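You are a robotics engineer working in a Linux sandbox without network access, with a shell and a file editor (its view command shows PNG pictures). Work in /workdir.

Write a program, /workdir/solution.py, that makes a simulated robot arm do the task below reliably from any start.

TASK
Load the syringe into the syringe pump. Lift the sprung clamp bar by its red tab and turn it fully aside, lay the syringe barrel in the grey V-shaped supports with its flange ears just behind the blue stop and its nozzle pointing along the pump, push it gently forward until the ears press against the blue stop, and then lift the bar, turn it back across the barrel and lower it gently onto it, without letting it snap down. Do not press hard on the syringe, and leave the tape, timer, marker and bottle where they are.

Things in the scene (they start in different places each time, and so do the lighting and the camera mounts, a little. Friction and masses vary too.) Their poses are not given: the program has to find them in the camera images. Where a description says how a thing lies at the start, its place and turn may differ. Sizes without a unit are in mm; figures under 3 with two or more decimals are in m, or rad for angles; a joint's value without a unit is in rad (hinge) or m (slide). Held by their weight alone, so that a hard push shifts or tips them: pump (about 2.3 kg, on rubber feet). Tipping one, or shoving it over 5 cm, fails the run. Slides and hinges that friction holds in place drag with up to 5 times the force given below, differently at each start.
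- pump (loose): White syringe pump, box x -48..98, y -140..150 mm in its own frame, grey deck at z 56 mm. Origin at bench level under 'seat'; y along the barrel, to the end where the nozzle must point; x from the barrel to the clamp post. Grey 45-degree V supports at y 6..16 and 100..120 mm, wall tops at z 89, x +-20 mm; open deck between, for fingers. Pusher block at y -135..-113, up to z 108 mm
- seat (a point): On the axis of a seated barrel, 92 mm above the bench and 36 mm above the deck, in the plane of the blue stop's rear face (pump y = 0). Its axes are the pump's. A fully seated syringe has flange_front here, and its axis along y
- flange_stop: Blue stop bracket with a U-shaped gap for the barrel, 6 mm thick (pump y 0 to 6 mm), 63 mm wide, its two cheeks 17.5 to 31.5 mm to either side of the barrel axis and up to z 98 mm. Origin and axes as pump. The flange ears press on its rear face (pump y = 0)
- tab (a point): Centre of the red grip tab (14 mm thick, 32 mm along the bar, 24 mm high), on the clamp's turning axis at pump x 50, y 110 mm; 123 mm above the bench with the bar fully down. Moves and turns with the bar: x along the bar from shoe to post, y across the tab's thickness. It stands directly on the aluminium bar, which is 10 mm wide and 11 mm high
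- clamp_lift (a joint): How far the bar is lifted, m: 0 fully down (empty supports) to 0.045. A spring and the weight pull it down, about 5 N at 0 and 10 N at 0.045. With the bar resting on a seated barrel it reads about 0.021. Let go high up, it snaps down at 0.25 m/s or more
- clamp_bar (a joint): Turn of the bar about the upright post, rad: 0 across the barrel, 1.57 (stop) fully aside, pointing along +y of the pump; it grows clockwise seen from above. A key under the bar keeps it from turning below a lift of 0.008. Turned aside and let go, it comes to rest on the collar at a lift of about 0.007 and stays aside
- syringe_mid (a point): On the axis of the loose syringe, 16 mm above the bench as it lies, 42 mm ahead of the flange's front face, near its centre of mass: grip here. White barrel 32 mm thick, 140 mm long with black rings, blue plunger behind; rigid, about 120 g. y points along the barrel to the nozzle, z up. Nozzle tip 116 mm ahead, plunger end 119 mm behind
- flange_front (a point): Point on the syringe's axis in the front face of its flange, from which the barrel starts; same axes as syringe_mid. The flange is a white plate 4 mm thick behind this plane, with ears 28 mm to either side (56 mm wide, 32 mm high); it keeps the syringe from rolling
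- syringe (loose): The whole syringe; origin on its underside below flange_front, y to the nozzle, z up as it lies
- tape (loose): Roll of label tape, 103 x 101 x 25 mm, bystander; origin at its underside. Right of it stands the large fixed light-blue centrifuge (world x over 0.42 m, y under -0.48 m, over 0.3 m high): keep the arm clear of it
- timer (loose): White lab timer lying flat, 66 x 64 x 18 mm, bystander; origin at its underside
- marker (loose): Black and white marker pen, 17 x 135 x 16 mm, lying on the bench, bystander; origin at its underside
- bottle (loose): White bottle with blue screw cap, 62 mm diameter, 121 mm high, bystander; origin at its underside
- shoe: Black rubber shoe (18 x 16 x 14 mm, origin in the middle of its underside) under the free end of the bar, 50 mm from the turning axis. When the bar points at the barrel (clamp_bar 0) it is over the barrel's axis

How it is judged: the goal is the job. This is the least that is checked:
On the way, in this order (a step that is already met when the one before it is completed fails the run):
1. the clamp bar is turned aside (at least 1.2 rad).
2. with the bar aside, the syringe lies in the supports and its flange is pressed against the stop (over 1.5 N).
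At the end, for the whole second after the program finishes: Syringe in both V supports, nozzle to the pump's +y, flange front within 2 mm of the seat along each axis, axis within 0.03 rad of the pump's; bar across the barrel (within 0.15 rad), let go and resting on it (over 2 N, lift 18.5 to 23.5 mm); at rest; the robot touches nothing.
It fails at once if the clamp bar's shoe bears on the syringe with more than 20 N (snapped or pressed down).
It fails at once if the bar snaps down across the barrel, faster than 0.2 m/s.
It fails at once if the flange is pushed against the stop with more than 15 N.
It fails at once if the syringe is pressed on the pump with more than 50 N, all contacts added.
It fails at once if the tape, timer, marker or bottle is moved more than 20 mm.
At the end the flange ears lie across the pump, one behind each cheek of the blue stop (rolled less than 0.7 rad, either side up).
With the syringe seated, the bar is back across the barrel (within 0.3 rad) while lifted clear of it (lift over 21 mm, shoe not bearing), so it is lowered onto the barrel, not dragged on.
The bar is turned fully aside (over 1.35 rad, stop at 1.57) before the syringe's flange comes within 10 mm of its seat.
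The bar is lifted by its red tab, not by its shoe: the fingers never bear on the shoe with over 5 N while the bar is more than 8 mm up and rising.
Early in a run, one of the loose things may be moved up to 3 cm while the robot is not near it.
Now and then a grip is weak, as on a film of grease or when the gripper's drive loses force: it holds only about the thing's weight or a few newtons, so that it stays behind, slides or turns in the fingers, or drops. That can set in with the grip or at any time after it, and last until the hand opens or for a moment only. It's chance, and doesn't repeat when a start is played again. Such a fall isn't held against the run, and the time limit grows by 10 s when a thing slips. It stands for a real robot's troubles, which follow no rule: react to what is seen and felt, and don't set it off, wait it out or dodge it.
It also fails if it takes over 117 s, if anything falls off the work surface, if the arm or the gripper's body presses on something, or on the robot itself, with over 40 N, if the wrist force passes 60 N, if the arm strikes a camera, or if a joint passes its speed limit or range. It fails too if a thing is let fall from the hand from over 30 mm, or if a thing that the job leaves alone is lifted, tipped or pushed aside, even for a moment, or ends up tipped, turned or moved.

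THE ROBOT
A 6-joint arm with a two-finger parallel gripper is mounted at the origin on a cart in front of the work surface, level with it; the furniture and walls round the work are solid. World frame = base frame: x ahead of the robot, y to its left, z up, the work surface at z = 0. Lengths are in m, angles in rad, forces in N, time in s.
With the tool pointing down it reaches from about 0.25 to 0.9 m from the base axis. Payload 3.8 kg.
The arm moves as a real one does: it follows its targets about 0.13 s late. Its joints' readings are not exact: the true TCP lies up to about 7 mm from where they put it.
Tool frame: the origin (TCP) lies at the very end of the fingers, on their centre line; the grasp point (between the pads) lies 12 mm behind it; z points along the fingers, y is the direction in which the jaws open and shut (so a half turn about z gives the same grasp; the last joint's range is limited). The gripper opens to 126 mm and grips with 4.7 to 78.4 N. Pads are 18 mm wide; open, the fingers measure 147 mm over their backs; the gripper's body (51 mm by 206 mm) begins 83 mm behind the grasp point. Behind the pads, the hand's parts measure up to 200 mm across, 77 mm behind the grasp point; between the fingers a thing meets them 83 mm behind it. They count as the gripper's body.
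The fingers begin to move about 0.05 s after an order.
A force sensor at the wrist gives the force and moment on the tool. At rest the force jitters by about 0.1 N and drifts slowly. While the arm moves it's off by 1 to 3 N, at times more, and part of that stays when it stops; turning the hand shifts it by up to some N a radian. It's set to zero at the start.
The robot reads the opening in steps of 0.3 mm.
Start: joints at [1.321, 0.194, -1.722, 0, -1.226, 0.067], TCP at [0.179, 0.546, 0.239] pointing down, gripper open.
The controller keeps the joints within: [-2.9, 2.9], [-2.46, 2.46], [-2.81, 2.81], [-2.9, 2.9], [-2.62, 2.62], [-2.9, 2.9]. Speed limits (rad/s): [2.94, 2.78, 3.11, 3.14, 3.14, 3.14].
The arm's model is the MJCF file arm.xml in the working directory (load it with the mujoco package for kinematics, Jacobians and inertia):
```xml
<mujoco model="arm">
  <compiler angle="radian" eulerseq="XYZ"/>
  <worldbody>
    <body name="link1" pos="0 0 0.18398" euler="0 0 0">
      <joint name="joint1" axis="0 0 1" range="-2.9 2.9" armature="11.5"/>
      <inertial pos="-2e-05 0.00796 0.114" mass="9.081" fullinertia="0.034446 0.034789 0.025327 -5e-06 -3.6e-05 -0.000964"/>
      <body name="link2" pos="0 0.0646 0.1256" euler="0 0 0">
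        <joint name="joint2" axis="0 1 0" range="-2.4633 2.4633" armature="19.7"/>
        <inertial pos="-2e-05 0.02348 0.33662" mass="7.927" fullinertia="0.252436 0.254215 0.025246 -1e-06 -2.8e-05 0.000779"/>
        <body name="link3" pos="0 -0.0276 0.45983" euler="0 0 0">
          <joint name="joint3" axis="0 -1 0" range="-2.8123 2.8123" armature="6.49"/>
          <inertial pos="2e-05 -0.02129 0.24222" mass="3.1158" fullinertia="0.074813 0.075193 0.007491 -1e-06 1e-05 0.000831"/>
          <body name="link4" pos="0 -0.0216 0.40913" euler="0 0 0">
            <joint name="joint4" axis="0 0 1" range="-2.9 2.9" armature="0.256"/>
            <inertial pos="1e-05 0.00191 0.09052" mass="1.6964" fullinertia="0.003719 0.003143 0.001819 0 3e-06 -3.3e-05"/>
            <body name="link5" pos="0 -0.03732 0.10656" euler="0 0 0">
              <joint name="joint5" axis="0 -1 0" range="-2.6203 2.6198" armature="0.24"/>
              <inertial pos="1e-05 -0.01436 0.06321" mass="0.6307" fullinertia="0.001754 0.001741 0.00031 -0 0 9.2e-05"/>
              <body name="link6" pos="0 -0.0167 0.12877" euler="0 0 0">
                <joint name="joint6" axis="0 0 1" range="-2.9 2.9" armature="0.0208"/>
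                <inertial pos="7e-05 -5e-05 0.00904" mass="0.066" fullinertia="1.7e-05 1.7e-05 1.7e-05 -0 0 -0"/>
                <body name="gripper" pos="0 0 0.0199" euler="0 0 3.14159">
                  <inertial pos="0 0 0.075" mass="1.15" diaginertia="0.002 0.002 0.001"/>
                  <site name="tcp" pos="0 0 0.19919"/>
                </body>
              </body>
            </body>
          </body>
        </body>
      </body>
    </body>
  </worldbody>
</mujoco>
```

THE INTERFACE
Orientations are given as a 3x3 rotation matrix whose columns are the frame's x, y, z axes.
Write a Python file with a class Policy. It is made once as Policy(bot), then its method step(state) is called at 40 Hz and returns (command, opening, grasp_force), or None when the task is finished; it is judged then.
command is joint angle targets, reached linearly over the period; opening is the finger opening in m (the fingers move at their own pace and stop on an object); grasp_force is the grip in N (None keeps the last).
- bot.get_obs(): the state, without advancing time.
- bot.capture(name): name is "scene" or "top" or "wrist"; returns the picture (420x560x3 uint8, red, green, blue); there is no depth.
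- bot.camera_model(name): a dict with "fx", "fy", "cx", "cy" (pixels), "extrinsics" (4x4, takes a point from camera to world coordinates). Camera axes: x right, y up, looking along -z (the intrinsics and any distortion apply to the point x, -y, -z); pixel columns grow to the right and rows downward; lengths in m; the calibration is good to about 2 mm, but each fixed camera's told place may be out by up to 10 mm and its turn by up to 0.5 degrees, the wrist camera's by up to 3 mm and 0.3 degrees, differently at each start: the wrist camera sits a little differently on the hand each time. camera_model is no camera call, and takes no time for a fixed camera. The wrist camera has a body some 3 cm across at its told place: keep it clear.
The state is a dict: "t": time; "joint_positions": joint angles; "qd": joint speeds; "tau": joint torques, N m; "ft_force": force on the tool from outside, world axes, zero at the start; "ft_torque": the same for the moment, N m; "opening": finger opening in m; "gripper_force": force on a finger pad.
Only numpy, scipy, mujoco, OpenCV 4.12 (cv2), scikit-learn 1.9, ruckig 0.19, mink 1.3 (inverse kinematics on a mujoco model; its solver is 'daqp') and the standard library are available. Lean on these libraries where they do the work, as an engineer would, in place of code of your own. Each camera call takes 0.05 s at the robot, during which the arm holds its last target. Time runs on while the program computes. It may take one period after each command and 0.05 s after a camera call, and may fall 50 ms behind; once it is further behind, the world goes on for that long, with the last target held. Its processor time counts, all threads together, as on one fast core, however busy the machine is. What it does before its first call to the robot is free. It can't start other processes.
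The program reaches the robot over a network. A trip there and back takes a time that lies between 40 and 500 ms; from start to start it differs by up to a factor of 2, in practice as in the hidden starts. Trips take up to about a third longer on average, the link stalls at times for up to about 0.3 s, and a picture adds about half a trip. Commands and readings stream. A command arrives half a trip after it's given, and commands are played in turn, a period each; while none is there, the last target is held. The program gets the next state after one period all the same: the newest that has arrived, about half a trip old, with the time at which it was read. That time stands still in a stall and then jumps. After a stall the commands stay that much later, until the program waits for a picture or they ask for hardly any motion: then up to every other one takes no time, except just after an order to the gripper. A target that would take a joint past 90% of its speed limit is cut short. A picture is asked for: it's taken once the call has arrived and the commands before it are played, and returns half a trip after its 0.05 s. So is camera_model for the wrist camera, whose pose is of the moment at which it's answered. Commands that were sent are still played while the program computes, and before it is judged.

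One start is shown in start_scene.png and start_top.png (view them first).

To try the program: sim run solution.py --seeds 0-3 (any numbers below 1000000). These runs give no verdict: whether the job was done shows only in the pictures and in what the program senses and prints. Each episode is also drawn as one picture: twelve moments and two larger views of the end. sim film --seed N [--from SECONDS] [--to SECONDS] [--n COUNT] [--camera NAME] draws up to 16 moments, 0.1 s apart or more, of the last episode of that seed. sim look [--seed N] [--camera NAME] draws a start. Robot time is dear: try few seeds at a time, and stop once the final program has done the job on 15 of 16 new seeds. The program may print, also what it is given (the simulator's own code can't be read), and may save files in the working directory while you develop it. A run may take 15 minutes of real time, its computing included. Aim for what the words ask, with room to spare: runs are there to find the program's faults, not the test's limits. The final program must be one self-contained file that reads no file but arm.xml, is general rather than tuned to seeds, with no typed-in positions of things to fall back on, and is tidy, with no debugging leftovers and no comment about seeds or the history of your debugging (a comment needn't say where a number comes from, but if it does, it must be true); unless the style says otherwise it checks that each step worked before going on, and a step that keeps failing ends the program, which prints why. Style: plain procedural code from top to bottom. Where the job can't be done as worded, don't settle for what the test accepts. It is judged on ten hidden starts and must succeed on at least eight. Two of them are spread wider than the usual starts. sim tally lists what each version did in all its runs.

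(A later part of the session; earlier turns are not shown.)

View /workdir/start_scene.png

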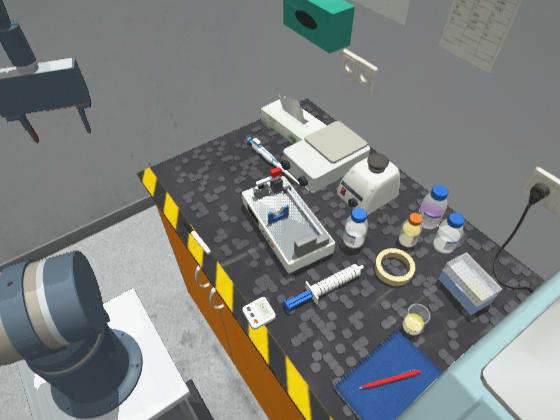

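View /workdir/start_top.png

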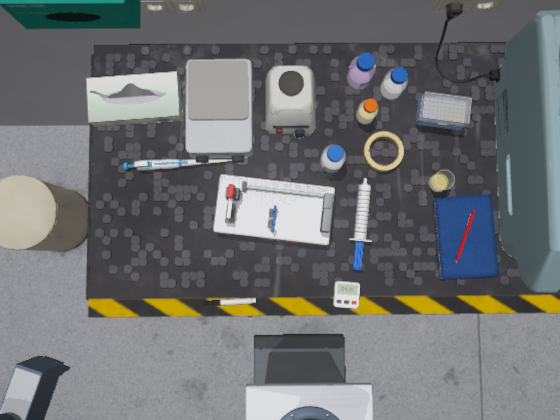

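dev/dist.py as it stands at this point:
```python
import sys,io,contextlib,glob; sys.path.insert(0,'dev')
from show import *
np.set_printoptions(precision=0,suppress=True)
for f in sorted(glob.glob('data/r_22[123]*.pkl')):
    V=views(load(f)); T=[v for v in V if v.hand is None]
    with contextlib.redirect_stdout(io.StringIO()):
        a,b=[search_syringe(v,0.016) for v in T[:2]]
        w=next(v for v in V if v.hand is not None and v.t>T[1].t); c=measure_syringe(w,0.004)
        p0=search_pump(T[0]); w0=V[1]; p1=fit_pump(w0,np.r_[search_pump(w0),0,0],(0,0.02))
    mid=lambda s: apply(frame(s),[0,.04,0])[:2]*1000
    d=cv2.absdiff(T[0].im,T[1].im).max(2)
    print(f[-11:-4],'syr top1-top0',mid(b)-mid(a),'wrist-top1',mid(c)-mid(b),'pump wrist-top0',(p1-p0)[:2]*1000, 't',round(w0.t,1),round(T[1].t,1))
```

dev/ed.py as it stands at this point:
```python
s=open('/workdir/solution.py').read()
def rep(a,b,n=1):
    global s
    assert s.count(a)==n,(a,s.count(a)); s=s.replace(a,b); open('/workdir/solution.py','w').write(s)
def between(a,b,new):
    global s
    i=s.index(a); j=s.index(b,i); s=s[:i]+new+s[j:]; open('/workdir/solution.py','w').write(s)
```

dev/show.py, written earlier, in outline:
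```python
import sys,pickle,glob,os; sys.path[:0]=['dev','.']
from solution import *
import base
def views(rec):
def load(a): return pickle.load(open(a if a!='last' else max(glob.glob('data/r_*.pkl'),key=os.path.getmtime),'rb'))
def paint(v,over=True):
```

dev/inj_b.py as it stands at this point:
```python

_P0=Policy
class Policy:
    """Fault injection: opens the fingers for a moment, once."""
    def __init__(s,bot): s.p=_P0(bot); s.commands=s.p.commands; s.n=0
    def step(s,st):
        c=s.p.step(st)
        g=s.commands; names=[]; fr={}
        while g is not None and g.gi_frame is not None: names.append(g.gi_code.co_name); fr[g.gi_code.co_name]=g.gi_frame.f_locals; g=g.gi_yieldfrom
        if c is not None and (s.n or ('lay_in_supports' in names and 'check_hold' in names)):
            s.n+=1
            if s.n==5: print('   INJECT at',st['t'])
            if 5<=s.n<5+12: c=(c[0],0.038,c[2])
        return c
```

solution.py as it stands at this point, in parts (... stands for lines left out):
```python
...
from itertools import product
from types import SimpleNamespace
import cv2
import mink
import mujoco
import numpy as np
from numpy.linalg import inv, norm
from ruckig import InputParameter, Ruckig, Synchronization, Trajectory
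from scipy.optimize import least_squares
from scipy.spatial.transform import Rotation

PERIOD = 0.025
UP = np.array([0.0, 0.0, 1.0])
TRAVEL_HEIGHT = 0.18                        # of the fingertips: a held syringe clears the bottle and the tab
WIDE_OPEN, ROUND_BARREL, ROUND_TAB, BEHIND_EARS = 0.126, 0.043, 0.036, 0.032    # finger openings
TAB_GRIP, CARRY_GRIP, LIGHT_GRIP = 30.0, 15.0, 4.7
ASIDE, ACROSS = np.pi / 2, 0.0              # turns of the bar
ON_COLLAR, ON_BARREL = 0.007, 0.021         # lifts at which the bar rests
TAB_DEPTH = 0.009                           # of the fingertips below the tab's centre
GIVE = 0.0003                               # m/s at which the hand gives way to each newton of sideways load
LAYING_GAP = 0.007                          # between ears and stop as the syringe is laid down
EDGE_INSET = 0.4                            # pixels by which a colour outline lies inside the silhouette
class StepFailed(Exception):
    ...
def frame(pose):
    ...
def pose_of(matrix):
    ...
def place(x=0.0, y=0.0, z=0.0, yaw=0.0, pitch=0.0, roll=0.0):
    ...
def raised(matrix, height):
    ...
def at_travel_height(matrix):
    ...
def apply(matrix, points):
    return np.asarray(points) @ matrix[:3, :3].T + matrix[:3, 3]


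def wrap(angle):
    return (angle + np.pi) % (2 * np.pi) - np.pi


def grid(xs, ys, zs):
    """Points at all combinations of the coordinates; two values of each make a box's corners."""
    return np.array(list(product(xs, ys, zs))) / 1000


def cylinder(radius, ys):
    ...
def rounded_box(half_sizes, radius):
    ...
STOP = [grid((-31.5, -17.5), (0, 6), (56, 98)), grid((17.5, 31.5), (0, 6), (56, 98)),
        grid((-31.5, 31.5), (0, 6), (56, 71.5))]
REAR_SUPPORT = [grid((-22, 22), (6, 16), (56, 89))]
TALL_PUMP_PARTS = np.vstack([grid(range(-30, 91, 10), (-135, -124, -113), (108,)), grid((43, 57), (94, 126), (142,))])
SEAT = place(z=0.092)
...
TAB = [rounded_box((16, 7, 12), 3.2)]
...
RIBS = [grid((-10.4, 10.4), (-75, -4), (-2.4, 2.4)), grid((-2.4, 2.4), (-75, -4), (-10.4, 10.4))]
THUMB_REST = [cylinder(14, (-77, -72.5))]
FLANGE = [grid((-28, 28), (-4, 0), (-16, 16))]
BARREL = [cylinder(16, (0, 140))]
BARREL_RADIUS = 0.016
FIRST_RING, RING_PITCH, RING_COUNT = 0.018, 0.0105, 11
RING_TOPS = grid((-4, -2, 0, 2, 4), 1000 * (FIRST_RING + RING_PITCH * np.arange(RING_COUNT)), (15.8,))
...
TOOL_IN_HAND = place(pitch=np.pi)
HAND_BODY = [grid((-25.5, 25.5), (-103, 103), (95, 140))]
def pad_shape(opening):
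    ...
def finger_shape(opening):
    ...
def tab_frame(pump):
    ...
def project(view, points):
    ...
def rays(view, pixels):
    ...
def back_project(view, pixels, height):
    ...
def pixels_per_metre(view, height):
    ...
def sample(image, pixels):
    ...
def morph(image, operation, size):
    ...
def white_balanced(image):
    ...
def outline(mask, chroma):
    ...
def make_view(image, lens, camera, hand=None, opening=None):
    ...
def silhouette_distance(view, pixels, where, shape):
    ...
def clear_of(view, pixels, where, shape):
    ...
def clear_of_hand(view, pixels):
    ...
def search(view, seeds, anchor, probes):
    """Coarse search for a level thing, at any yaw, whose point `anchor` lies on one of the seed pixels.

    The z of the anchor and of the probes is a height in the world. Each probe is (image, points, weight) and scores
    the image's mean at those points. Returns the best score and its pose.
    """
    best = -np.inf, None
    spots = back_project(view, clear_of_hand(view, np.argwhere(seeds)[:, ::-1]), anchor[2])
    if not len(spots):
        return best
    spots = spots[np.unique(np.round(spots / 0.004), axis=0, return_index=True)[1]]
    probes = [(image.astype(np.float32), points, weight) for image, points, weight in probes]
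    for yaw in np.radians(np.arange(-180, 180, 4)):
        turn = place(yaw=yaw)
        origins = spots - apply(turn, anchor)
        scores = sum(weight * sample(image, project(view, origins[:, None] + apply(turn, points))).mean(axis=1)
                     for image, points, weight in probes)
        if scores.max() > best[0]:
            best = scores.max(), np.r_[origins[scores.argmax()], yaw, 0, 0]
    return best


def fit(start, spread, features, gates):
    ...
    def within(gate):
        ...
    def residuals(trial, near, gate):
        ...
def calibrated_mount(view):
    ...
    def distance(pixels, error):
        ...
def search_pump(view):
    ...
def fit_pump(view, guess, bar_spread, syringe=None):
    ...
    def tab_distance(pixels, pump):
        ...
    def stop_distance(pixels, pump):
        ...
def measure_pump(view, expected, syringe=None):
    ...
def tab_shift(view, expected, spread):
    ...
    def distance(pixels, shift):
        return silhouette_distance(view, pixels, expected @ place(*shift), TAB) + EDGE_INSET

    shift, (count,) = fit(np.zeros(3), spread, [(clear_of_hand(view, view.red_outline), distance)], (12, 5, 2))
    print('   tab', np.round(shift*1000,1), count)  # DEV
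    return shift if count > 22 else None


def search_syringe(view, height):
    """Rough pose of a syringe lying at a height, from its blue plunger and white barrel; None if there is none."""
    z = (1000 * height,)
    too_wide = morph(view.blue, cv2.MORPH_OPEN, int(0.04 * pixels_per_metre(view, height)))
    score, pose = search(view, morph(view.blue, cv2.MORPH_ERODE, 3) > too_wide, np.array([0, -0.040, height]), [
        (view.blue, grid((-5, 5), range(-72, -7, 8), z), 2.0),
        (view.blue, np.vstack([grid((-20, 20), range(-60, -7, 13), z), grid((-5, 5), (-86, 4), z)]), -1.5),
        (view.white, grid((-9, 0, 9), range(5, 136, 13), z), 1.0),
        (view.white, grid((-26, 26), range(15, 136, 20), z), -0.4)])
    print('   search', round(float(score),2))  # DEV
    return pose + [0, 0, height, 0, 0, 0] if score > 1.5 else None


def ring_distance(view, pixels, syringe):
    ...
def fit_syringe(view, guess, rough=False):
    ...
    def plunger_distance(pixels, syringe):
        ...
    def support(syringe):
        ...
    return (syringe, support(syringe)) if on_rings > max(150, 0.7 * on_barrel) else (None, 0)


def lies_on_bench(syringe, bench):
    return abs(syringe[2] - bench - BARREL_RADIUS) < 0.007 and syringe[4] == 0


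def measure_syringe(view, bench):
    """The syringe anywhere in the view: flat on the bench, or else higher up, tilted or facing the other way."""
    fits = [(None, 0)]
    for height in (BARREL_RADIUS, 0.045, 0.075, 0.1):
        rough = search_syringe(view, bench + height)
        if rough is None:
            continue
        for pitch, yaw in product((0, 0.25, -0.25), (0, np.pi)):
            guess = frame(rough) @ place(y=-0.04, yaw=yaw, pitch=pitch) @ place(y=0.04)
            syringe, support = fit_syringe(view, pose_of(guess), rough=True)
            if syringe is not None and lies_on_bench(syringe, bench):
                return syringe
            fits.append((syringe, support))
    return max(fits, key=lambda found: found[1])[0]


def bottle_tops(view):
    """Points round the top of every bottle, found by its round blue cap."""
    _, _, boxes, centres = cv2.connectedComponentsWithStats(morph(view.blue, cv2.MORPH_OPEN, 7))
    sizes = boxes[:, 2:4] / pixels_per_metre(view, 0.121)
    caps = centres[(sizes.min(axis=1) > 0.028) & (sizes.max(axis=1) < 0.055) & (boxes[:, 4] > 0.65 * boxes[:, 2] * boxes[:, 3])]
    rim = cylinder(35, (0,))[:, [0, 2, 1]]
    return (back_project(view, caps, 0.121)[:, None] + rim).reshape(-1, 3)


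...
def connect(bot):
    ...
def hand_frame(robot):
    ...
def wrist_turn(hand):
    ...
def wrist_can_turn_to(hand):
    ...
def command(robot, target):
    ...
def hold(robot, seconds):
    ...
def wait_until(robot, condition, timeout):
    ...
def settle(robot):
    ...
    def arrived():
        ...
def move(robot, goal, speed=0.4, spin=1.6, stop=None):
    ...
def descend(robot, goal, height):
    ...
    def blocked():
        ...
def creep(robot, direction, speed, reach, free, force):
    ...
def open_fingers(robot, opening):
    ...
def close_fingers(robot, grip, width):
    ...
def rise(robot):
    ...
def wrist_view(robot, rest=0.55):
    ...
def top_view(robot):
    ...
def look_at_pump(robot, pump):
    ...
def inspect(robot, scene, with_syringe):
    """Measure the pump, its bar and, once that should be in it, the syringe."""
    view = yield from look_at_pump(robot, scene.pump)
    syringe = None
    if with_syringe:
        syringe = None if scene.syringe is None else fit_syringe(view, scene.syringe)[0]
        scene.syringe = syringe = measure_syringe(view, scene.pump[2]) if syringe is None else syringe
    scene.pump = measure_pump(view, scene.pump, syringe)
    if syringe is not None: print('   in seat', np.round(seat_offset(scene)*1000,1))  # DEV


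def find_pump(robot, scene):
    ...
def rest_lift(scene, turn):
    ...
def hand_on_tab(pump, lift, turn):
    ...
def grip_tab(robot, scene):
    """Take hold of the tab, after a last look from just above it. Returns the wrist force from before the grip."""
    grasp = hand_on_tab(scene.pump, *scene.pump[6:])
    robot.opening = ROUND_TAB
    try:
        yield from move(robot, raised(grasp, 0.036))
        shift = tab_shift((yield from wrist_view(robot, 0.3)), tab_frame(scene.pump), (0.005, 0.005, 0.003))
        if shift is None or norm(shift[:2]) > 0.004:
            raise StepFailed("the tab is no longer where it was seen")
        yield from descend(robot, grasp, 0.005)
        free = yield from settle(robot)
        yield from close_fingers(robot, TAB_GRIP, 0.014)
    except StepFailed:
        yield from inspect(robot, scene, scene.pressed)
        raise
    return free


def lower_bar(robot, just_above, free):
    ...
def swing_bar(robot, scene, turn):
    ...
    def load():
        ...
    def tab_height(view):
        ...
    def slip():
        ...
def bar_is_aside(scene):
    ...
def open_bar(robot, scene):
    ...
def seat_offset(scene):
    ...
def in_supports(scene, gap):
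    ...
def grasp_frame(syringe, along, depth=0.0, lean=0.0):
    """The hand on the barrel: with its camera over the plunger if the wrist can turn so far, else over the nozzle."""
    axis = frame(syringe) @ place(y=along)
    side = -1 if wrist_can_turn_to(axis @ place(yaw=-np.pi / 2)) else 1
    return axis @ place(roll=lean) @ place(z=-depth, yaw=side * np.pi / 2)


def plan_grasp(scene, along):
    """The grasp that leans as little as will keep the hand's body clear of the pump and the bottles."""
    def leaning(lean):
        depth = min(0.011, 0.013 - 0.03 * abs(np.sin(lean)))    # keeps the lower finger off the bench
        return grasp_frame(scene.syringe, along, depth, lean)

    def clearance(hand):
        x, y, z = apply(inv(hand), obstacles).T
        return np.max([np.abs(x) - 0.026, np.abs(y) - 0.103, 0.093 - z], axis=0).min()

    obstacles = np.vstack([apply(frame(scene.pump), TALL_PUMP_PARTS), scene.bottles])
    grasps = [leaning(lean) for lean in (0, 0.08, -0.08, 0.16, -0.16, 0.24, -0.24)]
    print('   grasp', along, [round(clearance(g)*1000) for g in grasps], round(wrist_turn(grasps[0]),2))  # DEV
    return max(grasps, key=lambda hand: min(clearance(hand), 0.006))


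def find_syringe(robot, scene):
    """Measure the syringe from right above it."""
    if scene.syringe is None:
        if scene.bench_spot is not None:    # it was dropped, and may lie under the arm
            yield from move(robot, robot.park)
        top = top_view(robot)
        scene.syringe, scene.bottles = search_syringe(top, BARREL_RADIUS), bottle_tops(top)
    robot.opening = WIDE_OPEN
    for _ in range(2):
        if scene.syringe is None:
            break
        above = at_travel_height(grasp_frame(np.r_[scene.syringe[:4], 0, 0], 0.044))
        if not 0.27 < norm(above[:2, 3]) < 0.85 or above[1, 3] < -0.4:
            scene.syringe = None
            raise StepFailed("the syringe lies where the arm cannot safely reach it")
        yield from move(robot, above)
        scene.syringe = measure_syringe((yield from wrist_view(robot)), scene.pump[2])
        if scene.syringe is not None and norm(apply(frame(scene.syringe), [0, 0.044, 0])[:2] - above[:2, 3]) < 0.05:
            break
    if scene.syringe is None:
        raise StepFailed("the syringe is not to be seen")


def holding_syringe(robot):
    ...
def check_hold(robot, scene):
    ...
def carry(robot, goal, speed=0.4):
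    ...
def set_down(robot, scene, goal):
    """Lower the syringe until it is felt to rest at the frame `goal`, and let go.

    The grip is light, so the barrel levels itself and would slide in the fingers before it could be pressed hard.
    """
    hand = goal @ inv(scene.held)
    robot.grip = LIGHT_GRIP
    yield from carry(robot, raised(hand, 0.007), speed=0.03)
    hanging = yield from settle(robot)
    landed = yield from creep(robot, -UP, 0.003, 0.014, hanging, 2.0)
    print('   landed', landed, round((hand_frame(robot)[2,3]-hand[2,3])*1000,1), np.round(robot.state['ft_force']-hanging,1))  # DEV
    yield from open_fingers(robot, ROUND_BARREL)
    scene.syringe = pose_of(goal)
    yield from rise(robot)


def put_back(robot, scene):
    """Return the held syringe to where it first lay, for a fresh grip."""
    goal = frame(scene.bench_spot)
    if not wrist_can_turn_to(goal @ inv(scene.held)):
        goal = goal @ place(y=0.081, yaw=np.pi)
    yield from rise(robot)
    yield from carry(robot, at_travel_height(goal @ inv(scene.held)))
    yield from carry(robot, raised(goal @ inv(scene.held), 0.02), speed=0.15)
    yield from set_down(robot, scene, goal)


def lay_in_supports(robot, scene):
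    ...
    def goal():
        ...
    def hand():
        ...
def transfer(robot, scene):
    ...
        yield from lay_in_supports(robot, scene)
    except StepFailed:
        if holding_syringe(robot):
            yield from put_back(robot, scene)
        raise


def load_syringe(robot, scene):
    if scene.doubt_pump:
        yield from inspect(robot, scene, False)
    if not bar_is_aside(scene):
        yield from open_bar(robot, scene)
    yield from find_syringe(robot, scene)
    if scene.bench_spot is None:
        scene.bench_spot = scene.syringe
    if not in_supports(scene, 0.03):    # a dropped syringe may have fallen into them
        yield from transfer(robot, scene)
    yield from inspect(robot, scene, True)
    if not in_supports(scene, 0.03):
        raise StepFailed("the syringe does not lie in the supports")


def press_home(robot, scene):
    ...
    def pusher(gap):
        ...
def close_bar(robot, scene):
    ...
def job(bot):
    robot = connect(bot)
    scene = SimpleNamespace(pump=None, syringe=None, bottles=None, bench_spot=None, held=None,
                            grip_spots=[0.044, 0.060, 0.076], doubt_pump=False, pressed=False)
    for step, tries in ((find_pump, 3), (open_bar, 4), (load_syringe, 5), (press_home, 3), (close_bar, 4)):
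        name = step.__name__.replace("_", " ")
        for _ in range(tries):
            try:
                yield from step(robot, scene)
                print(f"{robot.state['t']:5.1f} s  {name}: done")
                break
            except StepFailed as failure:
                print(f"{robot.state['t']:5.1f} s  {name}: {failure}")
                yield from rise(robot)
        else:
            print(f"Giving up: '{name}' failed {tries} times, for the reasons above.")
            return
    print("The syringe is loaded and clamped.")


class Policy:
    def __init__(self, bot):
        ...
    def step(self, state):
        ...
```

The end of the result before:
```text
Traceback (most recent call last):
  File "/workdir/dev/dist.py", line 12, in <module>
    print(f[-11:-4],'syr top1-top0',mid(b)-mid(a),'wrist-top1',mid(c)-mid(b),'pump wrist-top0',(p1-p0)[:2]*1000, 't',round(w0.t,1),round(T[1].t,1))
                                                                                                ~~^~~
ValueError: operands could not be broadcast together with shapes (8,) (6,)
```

```bash
cd /workdir && sed -i 's/(p1-p0)\[:2\]/(p1[:2]-p0[:2])/' dev/dist.py && python dev/dist.py
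```

```text
2216148 syr top1-top0 [-16. -15.] wrist-top1 [ 10. -15.] pump wrist-top0 [ 9. -9.] t 3.2 18.9
2218043 syr top1-top0 [0. 0.] wrist-top1 [ 1. -8.] pump wrist-top0 [  0. -11.] t 3.1 39.6
2218966 syr top1-top0 [0. 0.] wrist-top1 [-4. -3.] pump wrist-top0 [ -9. -10.] t 3.4 44.3
2219610 syr top1-top0 [-16.  21.] wrist-top1 [-4. -5.] pump wrist-top0 [-13.  -1.] t 3.0 22.8
2225477 syr top1-top0 [-21. -10.] wrist-top1 [ 2. 13.] pump wrist-top0 [ 1. 12.] t 2.7 18.2
2225527 syr top1-top0 [ 3. 31.] wrist-top1 [6. 7.] pump wrist-top0 [6. 9.] t 2.8 17.8
2225535 syr top1-top0 [-5.  0.] wrist-top1 [-4. -6.] pump wrist-top0 [-10.  -5.] t 3.2 20.8
2227101 syr top1-top0 [-21. -10.] wrist-top1 [ 2. 13.] pump wrist-top0 [ 1. 12.] t 2.7 18.2
2227171 syr top1-top0 [0. 0.] wrist-top1 [ 8. -0.] pump wrist-top0 [-12.  31.] t 3.0 20.1
2227227 syr top1-top0 [-13.  10.] wrist-top1 [7. 3.] pump wrist-top0 [1. 2.] t 2.8 18.5
2227482 syr top1-top0 [3. 0.] wrist-top1 [8. 5.] pump wrist-top0 [11.  7.] t 2.8 22.6
2229128 syr top1-top0 [0. 0.] wrist-top1 [-5. -3.] pump wrist-top0 [-1. 25.] t 2.8 18.4
2230238 syr top1-top0 [-18.  -2.] wrist-top1 [-3. 14.] pump wrist-top0 [ 5. 11.] t 3.1 20.4
2231073 syr top1-top0 [0. 0.] wrist-top1 [12.  3.] pump wrist-top0 [6. 5.] t 3.2 35.7
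```

```bash
cd /workdir && python - <<'E'
import sys; sys.path.insert(0,'dev')
from ed import *
between("def measure_syringe","def bottle_tops",'''def stands_on_ear(syringe, bench):
    """Whether the syringe rests on the bench on its nose and on one ear, as it can after a fall."""
    return abs(syringe[2] - bench - 0.028) < 0.006 and abs(syringe[4] + 0.09) < 0.03


def measure_syringe(view, bench):
    """The syringe anywhere in the view: flat on the bench, or else higher up, tilted or facing the other way."""
    for height in (BARREL_RADIUS, 0.045, 0.075, 0.1):
        rough = search_syringe(view, bench + height)
        if rough is None:
            continue
        fits = []
        for pitch, yaw in product((0, 0.25, -0.25), (0, np.pi)):
            guess = frame(rough) @ place(y=-0.04, yaw=yaw, pitch=pitch) @ place(y=0.04)
            syringe, support = fit_syringe(view, pose_of(guess), rough=True)
            if syringe is None:
                continue
            if lies_on_bench(syringe, bench):
                return syringe
            fits.append((syringe, support))
        if fits:
            return max(fits, key=lambda found: found[1])[0]
    return None


''')
between("def plan_grasp","def find_syringe",'''def plan_grasp(scene, leans, room):
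    """The grasp, and its lean: the first of `leans` that keeps the hand's body clear of the pump and the bottles.

    The lower finger reaches at most `room` below the barrel's axis.
    """
    def leaning(lean):
        return grasp_frame(scene.syringe, scene.grip_spots[0], min(0.011, room - 0.03 * abs(np.sin(lean))), lean)

    def clearance(lean):
        x, y, z = apply(inv(leaning(lean)), obstacles).T
        return np.max([np.abs(x) - 0.026, np.abs(y) - 0.103, 0.093 - z], axis=0).min()

    obstacles = np.vstack([apply(frame(scene.pump), TALL_PUMP_PARTS), scene.bottles])
    best = max(leans, key=lambda lean: min(clearance(lean), 0.006))
    print('   grasp', best, [round(clearance(g)*1000) for g in leans], round(wrist_turn(leaning(best)),2))  # DEV
    return leaning(best), best


''')
between("def put_back","def load_syringe",'''def put_back(robot, scene, roll):
    """Return the held syringe to where it first lay, for a fresh grip. A roll makes it topple off an ear."""
    goal = frame(scene.bench_spot)
    if not wrist_can_turn_to(goal @ inv(scene.held)):
        goal = goal @ place(y=0.081, yaw=np.pi)
    if roll:
        goal = goal @ place(z=0.013, roll=roll)
    yield from rise(robot)
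    yield from carry(robot, at_travel_height(goal @ inv(scene.held)))
    yield from carry(robot, raised(goal @ inv(scene.held), 0.02), speed=0.15)
    yield from set_down(robot, scene, goal)


def lay_in_supports(robot, scene):
    """Carry the held syringe over and lay it down, checking it high above the seat and again just above it."""
    goal = frame(scene.pump) @ SEAT @ place(y=-LAYING_GAP)
    ahead = 0.035 if scene.held[0, 3] > 0 else 0.0      # from over the plunger, the camera needs this to see the tab
    yield from carry(robot, at_travel_height(goal @ place(y=ahead) @ inv(scene.held)))
    view = yield from check_hold(robot, scene)
    if not tab_in_place(view, scene.pump):
        scene.doubt_pump = True
        raise StepFailed("the pump or its bar has moved")
    yield from carry(robot, at_travel_height(goal @ inv(scene.held)))
    yield from carry(robot, raised(goal @ inv(scene.held), 0.025), speed=0.15)
    yield from check_hold(robot, scene)
    yield from set_down(robot, scene, goal)


def transfer(robot, scene):
    """Pick the syringe up and lay it in the supports. If that goes wrong while it is still held, put it back."""
    x, _, _, yaw, _, _ = seat_offset(scene)
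    ears_level = lies_on_bench(scene.syringe, scene.pump[2]) or abs(x) < 0.01 and abs(yaw) < 0.15
    on_ear = stands_on_ear(scene.syringe, scene.pump[2])
    if on_ear:
        grasp, lean = plan_grasp(scene, (0.4, -0.4), 0.020)
    else:
        grasp, lean = plan_grasp(scene, (0, 0.08, -0.08, 0.16, -0.16, 0.24, -0.24), 0.013)
    robot.opening = ROUND_BARREL
    yield from move(robot, at_travel_height(grasp))
    try:
        yield from descend(robot, grasp, 0.025)
    except StepFailed:
        scene.grip_spots.append(scene.grip_spots.pop(0))
        raise
    yield from settle(robot)
    yield from close_fingers(robot, CARRY_GRIP, 2 * BARREL_RADIUS)
    scene.held = inv(grasp) @ frame(scene.syringe)
    try:
        yield from carry(robot, raised(grasp, 0.025), speed=0.1)
        yield from check_hold(robot, scene)
        scene.syringe = None
        yield from carry(robot, at_travel_height(grasp), speed=0.25)
        if not ears_level:
            raise StepFailed("the syringe lay askew, so it is laid flat on the bench first")
        yield from lay_in_supports(robot, scene)
    except StepFailed:
        if holding_syringe(robot):
            yield from put_back(robot, scene, -2 * lean if on_ear else 0.0)
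        raise


''')
rep('''def search_syringe(''','''def tab_in_place(view, pump):
    shift = tab_shift(view, tab_frame(pump), (0.005, 0.005, 0.003))
    return shift is not None and norm(shift[:2]) < 0.004


def search_syringe(''')
rep('''        shift = tab_shift((yield from wrist_view(robot, 0.3)), tab_frame(scene.pump), (0.005, 0.005, 0.003))
        if shift is None or norm(shift[:2]) > 0.004:
''','''        if not tab_in_place((yield from wrist_view(robot, 0.3)), scene.pump):
''')
rep('''    scene.pump = measure_pump(view, scene.pump, syringe)
    if syringe''','''    scene.pump, scene.doubt_pump = measure_pump(view, scene.pump, syringe), False
    if syringe''')
rep('''    yield from open_fingers(robot, ROUND_BARREL)
    scene.syringe''','''    yield from open_fingers(robot, OFF_BARREL)
    scene.syringe''')
rep("WIDE_OPEN, ROUND_BARREL, ROUND_TAB, BEHIND_EARS = 0.126, 0.043, 0.036, 0.032    # finger openings","WIDE_OPEN, OFF_BARREL, ROUND_BARREL, ROUND_TAB, BEHIND_EARS = 0.126, 0.054, 0.043, 0.036, 0.032     # finger openings")
E
grep -n "def rise" -A5 solution.py; grep -n "def load_syringe" -A16 solution.py
```

```text
579:def rise(robot):
580-    """Go straight up to the travel height."""
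581-    if robot.target[2] < TRAVEL_HEIGHT:
582-        yield from move(robot, at_travel_height(frame(robot.target)))
583-
584-
898:def load_syringe(robot, scene):
899-    if scene.doubt_pump:
900-        yield from inspect(robot, scene, False)
901-    if not bar_is_aside(scene):
902-        yield from open_bar(robot, scene)
903-    yield from find_syringe(robot, scene)
904-    if scene.bench_spot is None:
905-        scene.bench_spot = scene.syringe
906-    if not in_supports(scene, 0.03):    # a dropped syringe may have fallen into them
907-        yield from transfer(robot, scene)
908-    yield from inspect(robot, scene, True)
909-    if not in_supports(scene, 0.03):
910-        raise StepFailed("the syringe does not lie in the supports")
911-
912-
913-def press_home(robot, scene):
914-    """Push the ears against the stop with the open fingers, one on each side of the plunger."""
```

```bash
cd /workdir && cat > dev/vis.py <<'E'
import sys,io,contextlib,glob; sys.path.insert(0,'dev')
from show import *
V=views(load('data/r_2230238.pkl')); v=V[1]; X=inv(v.hand)@v.camera; print(X[:3,3])
pump=np.array([0,0,0.004,0,0,0,0.007,1.57])
for side,ah in((-1,0.035),(1,0)):
  for lean in (-.24,-.16,-.08,0,.08,.16,.24):
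    held=inv(place(y=0.044)@place(roll=lean)@place(z=-0.009,yaw=side*np.pi/2))
    h=at_travel_height(frame(pump)@SEAT@place(y=-0.007+ah)@inv(held)); v.hand=h; v.camera=h@X; v.opening=0.032
    c=project(v,apply(tab_frame(pump),TAB[0])); hull=cv2.convexHull(c.astype(np.float32))[:,0]
    m=np.zeros((420,560),np.uint8); cv2.fillPoly(m,[hull.round().astype(np.int32)],1); p=cv2.findContours(m,0,1)[0][0][:,0].astype(float)
    q=clear_of(v,clear_of_hand(v,p),h@held,BARREL+FLANGE)
    print(side,lean,held[0,3].round(3),len(p),len(q),c.mean(0).round())
E
python dev/vis.py
```

```text
[0.0775 0.0138 0.1781]
-1 -0.24 0.044 124 34 [252. 274.]
-1 -0.16 0.044 127 46 [245. 276.]
-1 -0.08 0.044 129 64 [239. 278.]
-1 0 0.044 132 88 [232. 280.]
-1 0.08 0.044 134 87 [225. 283.]
-1 0.16 0.044 136 93 [219. 286.]
-1 0.24 0.044 139 105 [213. 290.]
1 -0.24 -0.044 147 95 [353. 126.]
1 -0.16 -0.044 148 148 [361. 126.]
1 -0.08 -0.044 148 148 [370. 126.]
1 0 -0.044 147 147 [378. 126.]
1 0.08 -0.044 149 149 [387. 126.]
1 0.16 -0.044 148 148 [395. 126.]
1 0.24 -0.044 148 148 [403. 126.]
```

```bash
cd /workdir && python - <<'E'
import sys; sys.path.insert(0,'dev')
from ed import *
rep('''    ahead = 0.035 if scene.held[0, 3] > 0 else 0.0      # from over the plunger, the camera needs this to see the tab
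    yield from carry(robot, at_travel_height(goal @ place(y=ahead) @ inv(scene.held)))
''','''    over_plunger = scene.held[0, 3] > 0     # the camera then sees the tab only from a little further along
    lookout = goal @ place(-0.008, 0.035) if over_plunger else goal
    yield from carry(robot, at_travel_height(lookout @ inv(scene.held)))
''')
E
cat > dev/old_beside.py <<'E'

_lay=lay_in_supports; _n=[0]
def lay_in_supports(robot, scene):
    _n[0]+=1
    if _n[0]==1:
        b=frame(scene.pump)@SEAT@place(-0.068,-0.007)@inv(scene.held)@place(x=-0.04)
        yield from carry(robot, at_travel_height(b)); yield from check_hold(robot, scene)
    yield from _lay(robot, scene)
E
mk(){ sed "s/COND/$2/; s/DELAY/$3/g; s/OPEN/$4/" dev/inj.tmpl > dev/inj_$1.py; cat solution.py $5 dev/inj_$1.py dev/rec.py > dev/t_$1.py; }
mk a "'lay_in_supports' in names and 'check_hold' in names" 5 0.038 dev/old_beside.py
mk b "'lay_in_supports' in names and 'check_hold' in names" 5 0.038
sim run dev/t_a.py --seeds 3 | grep -v "   tab\|search"; sim run dev/t_b.py --seeds 4,36 | grep -v "search"
```

```text
seed 3: ran (40.36 s, 2.86 s of it while the program computed)
  peaks (forces smoothed over 0.04 s; joint_speed as a share of its limit): {'wrist_N': 11.54, 'joint_speed': 0.54}
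  printed:
       pump [515.9 185.6   5.6  40.8   0.    0.    0.   -0.2] 156 175
      3.1 s  find pump: done
       gripped [  1.  -11.4   2.4]
       lag 0.0 61 [0.4 0.3] [ 5.7  4.  -6.3]
       rested -2.3 -3.2 [ 3.1  1.8 -2.5]
       pump [ 516.   186.     4.3   39.4    0.     0.     7.7 1576.9] 132 177
     20.0 s  open bar: done
       syringe [ 559.2 -164.2   20.3  983.8    0.     0. ] 131 491 443 701.0
       grasp 0 [44, 43, 46, 43, 49, 43, 49] -0.41
       syringe [ 560.3 -165.1   47.9  983.2  -59.    -0.5] 445 565 671 1067.0
       held [  45.1    0.1   13.  1570.8  -58.     0. ] [  0.1  -1.1   2.   -0.  -58.    0. ]
       INJECT at 32.1
     33.0 s  load syringe: the syringe slipped out of the fingers
     35.3 s  load syringe: the syringe lies where the arm cannot safely reach it
     35.3 s  load syringe: the syringe lies where the arm cannot safely reach it
     35.3 s  load syringe: the syringe lies where the arm cannot safely reach it
     35.3 s  load syringe: the syringe lies where the arm cannot safely reach it
    Giving up: 'load syringe' failed 5 times, for the reasons above.
    saved data/r_2233222.pkl
seed 3 drawn, picture: /workdir/pics/film_19_3.png
1 run
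seed 4: ran (38.48 s, 2.52 s of it while the program computed)
  peaks (forces smoothed over 0.04 s; joint_speed as a share of its limit): {'wrist_N': 9.54, 'joint_speed': 0.75}
  printed:
       pump [ 547.   257.3    5.4 -159.2    0.     0.     0.    -1.4] 151 163
      2.9 s  find pump: done
       tab [ 0.7 -0.6  2. ] 144
       tab [ 0.   0.  -0.6] 46
       gripped [-1.1 -8.3  3. ]
       tab [ 0.   0.  -0.7] 59
       tab [ 0.  0. -1.] 60
       lag 0.7 16 [-0.1 -0.1] [ 0.8  0.3 -6. ]
       rested -2.7 -3.5 [ 5.2  2.6 -2.8]
       pump [ 547.2  257.3    4.6 -159.5    0.     0.     7.7 1585.6] 129 170
     18.5 s  open bar: done
       syringe [ 466.4 -114.5   18.9 1986.4    0.     0. ] 135 454 411 642.0
       grasp 0 [143, 143, 143, 143, 143, 143, 143] 0.64
       syringe [ 466.4 -115.    43.5 1987.     0.     1. ] 269 489 558 862.0
       held [  43.6   -0.1    9.8 1571.7    1.4   -0. ] [-0.1  0.4 -1.2  0.9  1.4 -0. ]
       INJECT at 30.9833
     31.8 s  load syringe: the syringe slipped out of the fingers
     34.2 s  load syringe: the syringe lies where the arm cannot safely reach it
     34.2 s  load syringe: the syringe lies where the arm cannot safely reach it
     34.2 s  load syringe: the syringe lies where the arm cannot safely reach it
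     34.2 s  load syringe: the syringe lies where the arm cannot safely reach it
    Giving up: 'load syringe' failed 5 times, for the reasons above.
    saved data/r_2233610.pkl
seed 36: ran (94.82 s, 3.07 s of it while the program computed)
  peaks (forces smoothed over 0.04 s; joint_speed as a share of its limit): {'wrist_N': 11.65, 'joint_speed': 0.71}
  printed:
       pump [505.5 115.4   5.  -27.8   0.    0.    0.   -0.2] 155 171
      3.3 s  find pump: done
       tab [-8.3  4.1  1.5] 40
       pump [488.8 134.7   4.1 -34.    0.    0.    1.1  -5.8] 151 160
      7.2 s  open bar: the tab is no longer where it was seen
       tab [1.6 0.4 1.6] 144
       tab [ 0.   0.  -0.7] 59
       gripped [-0.1 -2.8  0.5]
       tab [ 0.   0.  -0.2] 57
       tab [ 0.   0.  -0.6] 58
       lag 0.9 32 [-0.1 -0.2] [ 5.3  2.7 -6.2]
       rested -2.3 -3.6 [ 3.8  3.9 -2.9]
       pump [ 488.9  134.6    3.6  -32.     0.     0.     7.8 1582.1] 129 174
     23.8 s  open bar: done
       syringe [  516.6  -113.5    21.3 -1588.1     0.      0. ] 89 497 438 657.0
       grasp 0 [8, 15, 1, 21, -8, 27, -16] 0.1
       syringe [  516.2  -113.6    46.6 -1587.8     0.     -0.5] 0 1120 1265 1270.0
       held [  -44.7     0.     10.8 -1570.9    -1.     -0. ] [-0.  -0.7 -0.2 -0.1 -1.  -0. ]
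       INJECT at 35.7667
     36.7 s  load syringe: the syringe slipped out of the fingers
       syringe [488.  137.6  51.4 -31.2 -87.7   0. ] 151 158 492 92.125
       syringe [ 484.3   35.7   47.8 3104.4  -83.8    0. ] 170 0 0 56.0
       syringe [487.5 141.3  38.5 -40.3 157.5  -0. ] 138 223 516 178.0
       syringe [ 484.8   35.3   59.  3118.8  234.2    0. ] 166 0 0 47.0
       syringe [ 487.5  138.3   35.   -24.8 -328.7    0. ] 139 138 361 -65.9921875
       syringe [ 483.7   34.2   33.8 3096.  -309.8    0. ] 153 0 0 -22.0
       syringe [488.  136.2  56.4 -32.4   0.    0. ] 139 170 528 173.5
       syringe [ 484.4   36.    50.  3104.9  -65.7    0. ] 174 0 0 57.0
       syringe [489.  131.2  81.1 -37.2  93.8  -0. ] 129 616 608 849.0
       syringe [ 484.5   29.4   56.3 3111.7   67.     0. ] 138 0 0 22.0
       syringe [ 487.3  129.4   43.9  -25.4 -186.6    0. ] 169 124 396 -33.53125
       syringe [ 484.3   32.8   47.8 3104.7  -90.5    0. ] 148 0 0 30.0
       grasp 0 [33, 33, 33, 33, 37, 33, 44] -2.03
       syringe [487.7 135.7 106.2 -41.7 143.2   0.4] 272 469 601 815.0
       held [  39.9   -1.2   10.9 1566.    49.2   -0.5] [-1.2  4.1 -0.1 -4.8 49.2 -0.5]
       syringe [481.7 164.  191.8 -30.6   0.   -0.4] 252 461 575 796.0
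       held [  39.2   -1.3    9.6 1566.5   49.    -0.5] [-0.2  0.6 -1.3  0.5 -0.2  0. ]
       tab [-0.9  1.2  0.6] 76
       syringe [488.3 127.6 119.8 -32.8   0.    1.1] 257 458 584 801.0
       held [  39.1   -1.3    9.4 1565.5   49.6   -0.4] [ 0.   0.1 -0.3 -1.   0.6  0. ]
       landed False -6.0 [0.2 0.4 0.3]
       syringe [489.8 119.   97.  -24.    0.    0. ] 97 808 765 963.0
       pump [ 489.6  135.     3.4  -32.5    0.     0.     8.6 1581.4] 130 86
       in seat [  0.8 -16.    1.6   8.5   0.    0. ]
     62.5 s  load syringe: done
       pressed 6.7 [ 0.2 -0.1  0.2]
       syringe [489.2 136.3  95.9 -31.    0.    0. ] 8 798 748 1011.0
       pump [ 489.1  135.5    3.1  -31.3    0.     0.     8.6 1584.1] 124 47
       in seat [0.  0.8 0.8 0.3 0.  0. ]
     76.0 s  press home: done
       tab [0.9 1.  1.1] 144
       tab [ 0.   0.  -0.8] 57
       gripped [ 3.  -3.  -0.2]
       tab [ 0.   0.  -0.9] 59
       tab [0. 0. 0.] 58
       lag 0.5 58 [0.3 0.6] [ 3.4  4.3 -7.6]
       rested -2.4 -3.5 [ 2.4  4.1 -3.9]
       syringe [491.1 137.4  96.3 -33.    0.    0. ] 114 648 653 704.0
       pump [490.7 136.9   3.5 -30.4   0.    0.   22.8  -5.1] 169 50
       in seat [ 0.4  0.5  0.8 -2.5  0.   0. ]
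     93.2 s  close bar: done
    The syringe is loaded and clamped.
    saved data/r_2234103.pkl
seed 4 drawn, picture: /workdir/pics/film_21_4.png
seed 36 drawn, picture: /workdir/pics/film_21_36.png
2 run
```

```bash
cd /workdir && python - <<'E'
import sys; sys.path.insert(0,'dev')
from show import *
ims=[]
for f,idx in (('2233222',(-5,-4)),('2233610',(-5,-4)),('2234103',(11,12,13,14,15))):
    V=views(load(f'data/r_{f}.pkl'))
    for i in idx:
        v=V[i]; im=paint(v,False)
        if v.hand is None:
            for h in (0.016,0.09):
                s=search_syringe(v,h); print(f,h,s)
                if s is not None:
                    p=project(v,apply(frame(s),[[0,-.075,0],[0,.14,0]])).round().astype(int); cv2.line(im,tuple(p[0]),tuple(p[1]),(0,255,0) if h<.05 else (0,0,255),1)
        ims.append(im)
sheet(ims)
E
```

View /workdir/m.png

```text
   search 2.4
2233222 0.016 [ 0.0873  0.0283  0.016  -0.0698  0.      0.    ]
   search 2.35
2233222 0.09 [0.1045 0.0328 0.09   0.     0.     0.    ]
   search 2.61
2233610 0.016 [0.0815 0.0486 0.016  0.     0.     0.    ]
   search 2.57
2233610 0.09 [0.0999 0.0572 0.09   0.     0.     0.    ]
   search 2.66
2234103 0.016 [ 0.4865  0.1217  0.016  -0.0698  0.      0.    ]
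   search 2.65
2234103 0.09 [ 0.4875  0.1209  0.09   -0.1396  0.      0.    ]
```

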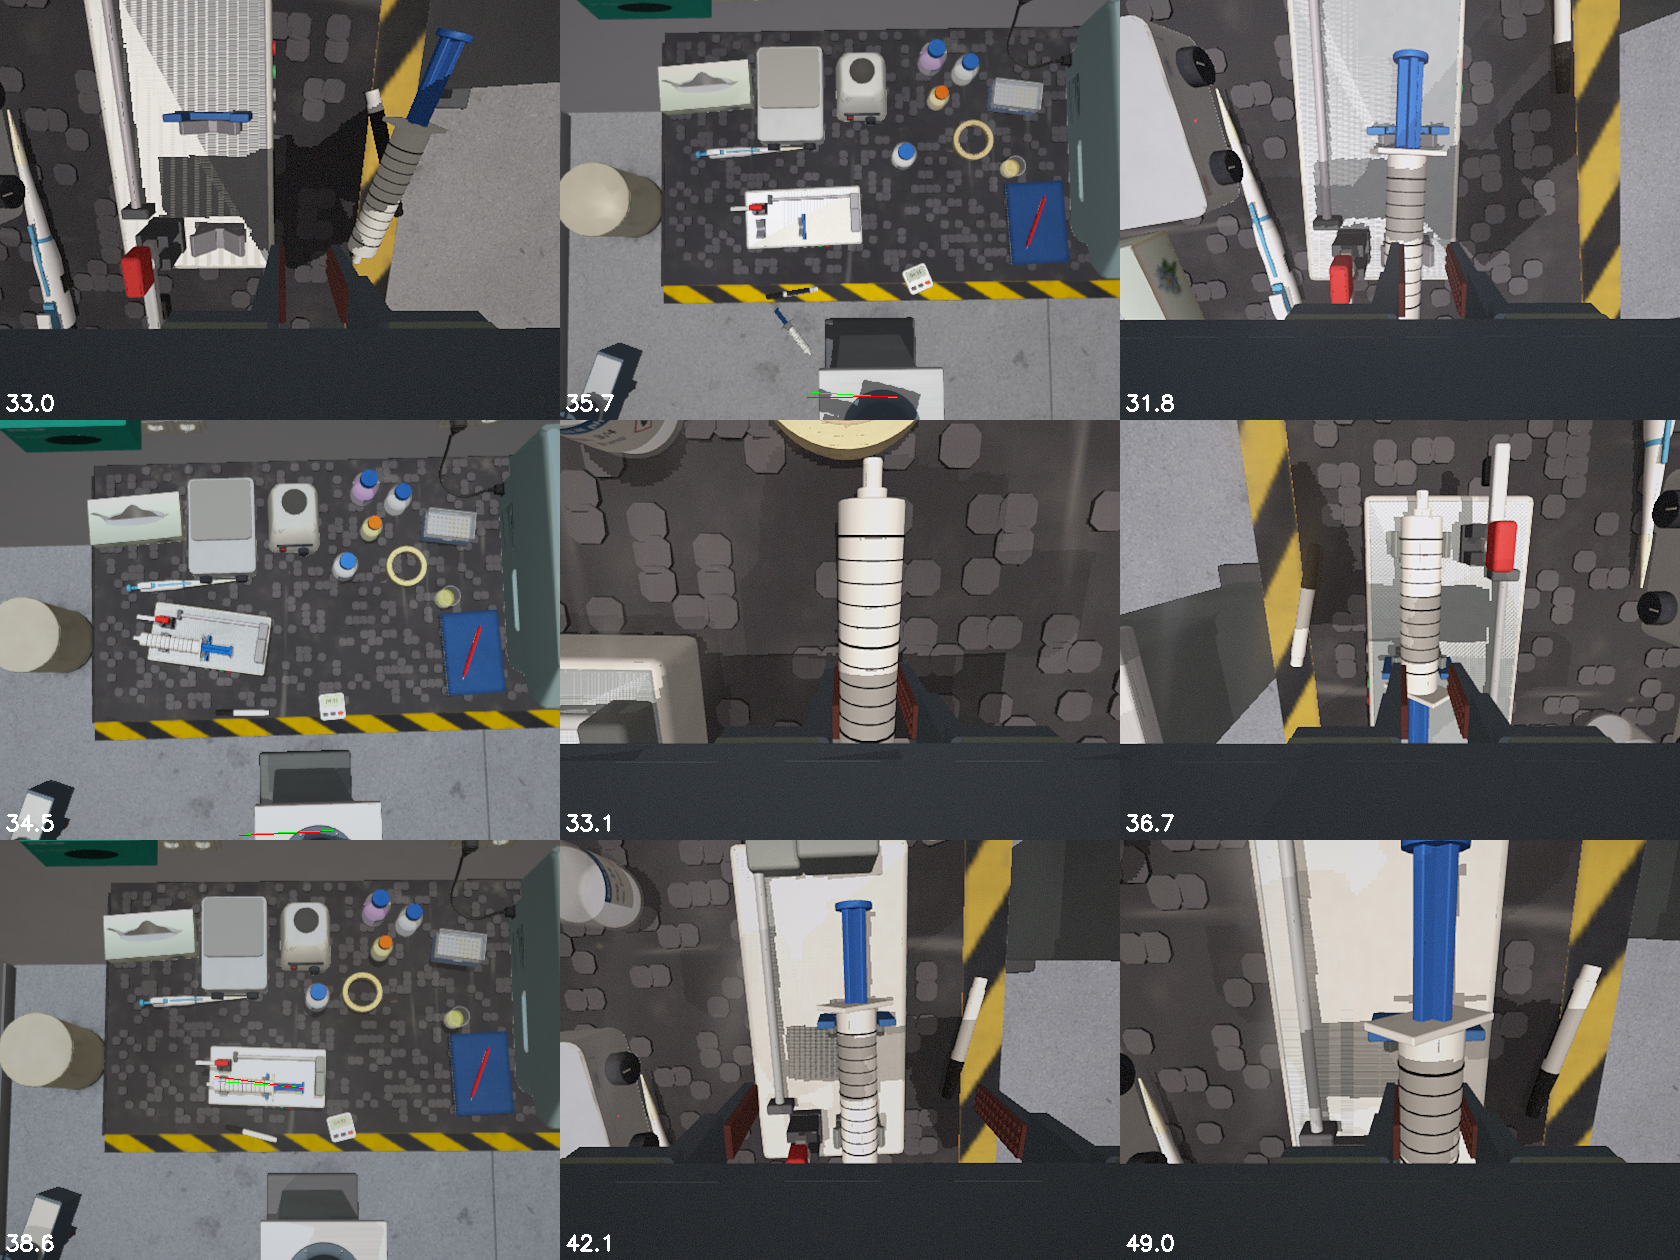

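```bash
cd /workdir && python - <<'E'
import sys; sys.path.insert(0,'dev')
from ed import *
rep('''    spots = back_project(view, clear_of_hand(view, np.argwhere(seeds)[:, ::-1]), anchor[2])
''','''    spots = back_project(view, clear_of_hand(view, np.argwhere(seeds)[:, ::-1]), anchor[2])
    spots = spots[in_workspace(spots)]
''')
rep('''def grid(xs''','''def in_workspace(points):
    """Which points are ahead of the robot, within its reach, and short of the centrifuge."""
    x, y = points[:, 0], points[:, 1]
    return (x > 0.22) & (np.hypot(x, y) < 0.9) & (y > -0.46)


def grid(xs''')
rep('''        if not 0.27 < norm(above[:2, 3]) < 0.85 or above[1, 3] < -0.4:
''','''        if not in_workspace(apply(above, HAND_BODY[0])).all():
''')
rep('''    x, _, _, yaw, _, _ = seat_offset(scene)
    ears_level = lies_on_bench(scene.syringe, scene.pump[2]) or abs(x) < 0.01 and abs(yaw) < 0.15
''','')
rep('''        if not ears_level:
            raise StepFailed("the syringe lay askew, so it is laid flat on the bench first")''','''        if not scene.ears_level:
            raise StepFailed("the syringe may have rolled, so it is laid flat on the bench first")''')
rep('''            yield from put_back(robot, scene, -2 * lean if on_ear else 0.0)
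        raise
''','''            yield from put_back(robot, scene, -2 * lean if on_ear else 0.0)
        elif robot.target[2] > scene.pump[2] + 0.12:    # too long a fall to land as it was held
            scene.ears_level = False
        raise
''')
rep('''    if not in_supports(scene, 0.03):    # a dropped syringe may have fallen into them
        yield from transfer(robot, scene)
''','''    x, _, _, yaw, _, _ = seat_offset(scene)
    along_supports = abs(x) < 0.01 and abs(yaw) < 0.15
    scene.ears_level = lies_on_bench(scene.syringe, scene.pump[2]) or (scene.ears_level and along_supports)
    if not (scene.ears_level and in_supports(scene, 0.03)):     # it may have slipped from the fingers into them
        yield from transfer(robot, scene)
''')
rep("doubt_pump=False, pressed=False)","ears_level=False, doubt_pump=False, pressed=False)")
E
cat > dev/pit.py <<'E'
import sys,io,contextlib,glob; sys.path.insert(0,'dev')
from show import *
import solution as S
V=views(load('data/r_2233610.pkl')); print(search_syringe(V[-1],0.016))
V=views(load('data/r_2233222.pkl')); print(search_syringe(V[-1],0.016))
log=[]; f0=S.fit
def spy(start,spread,features,gates):
    r=f0(start,spread,features,gates)
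    if gates==(3,2): log.append(r[0].copy())
    return r
S.fit=spy
for f in sorted(glob.glob('data/r_22[23]*.pkl')):
    V=views(load(f)); out=[]
    for v in V:
        if v.hand is None or not 0.027<v.opening<0.035: continue
        with contextlib.redirect_stdout(io.StringIO()):
            for yaw in (np.pi/2,-np.pi/2):
                g=inv(place(y=0.044,z=-0.010,yaw=yaw)); s,_=fit_syringe(v,pose_of(v.hand@g))
                if s is not None and abs(abs(pose_of(inv(v.hand)@frame(s))[0])-0.044)<0.004: out.append(('R' if yaw>0 else 'N')+'%d'%round(log[-1][4]*1000))
    print(f[-11:-4],' '.join(out))
E
python dev/pit.py
```

```text
   search 2.44
[ 0.5494  0.289   0.016  -0.2094  0.      0.    ]
   search 1.84
[0.2504 0.2182 0.016  2.1642 0.     0.    ]
2225477 N-6 N-5 N-7
2225527 N-14 N-13 N-13
2225535 N-5 N-3 N-2
2227101 N-5 N-3 N-7
2227171 N-7 N-10 N-9
2227227 N-21 N-16 N-18
2227482 R15 R12 R16 R17 R17 R21 R15 R16
2229128 N-5 N-7 N-5 N-7
2230238 N-11 N-89 N-142 N-99
2231073 R-24 R-24 R-24
2233222 N-56
2233610 N-13
2234103 R17 N152
```

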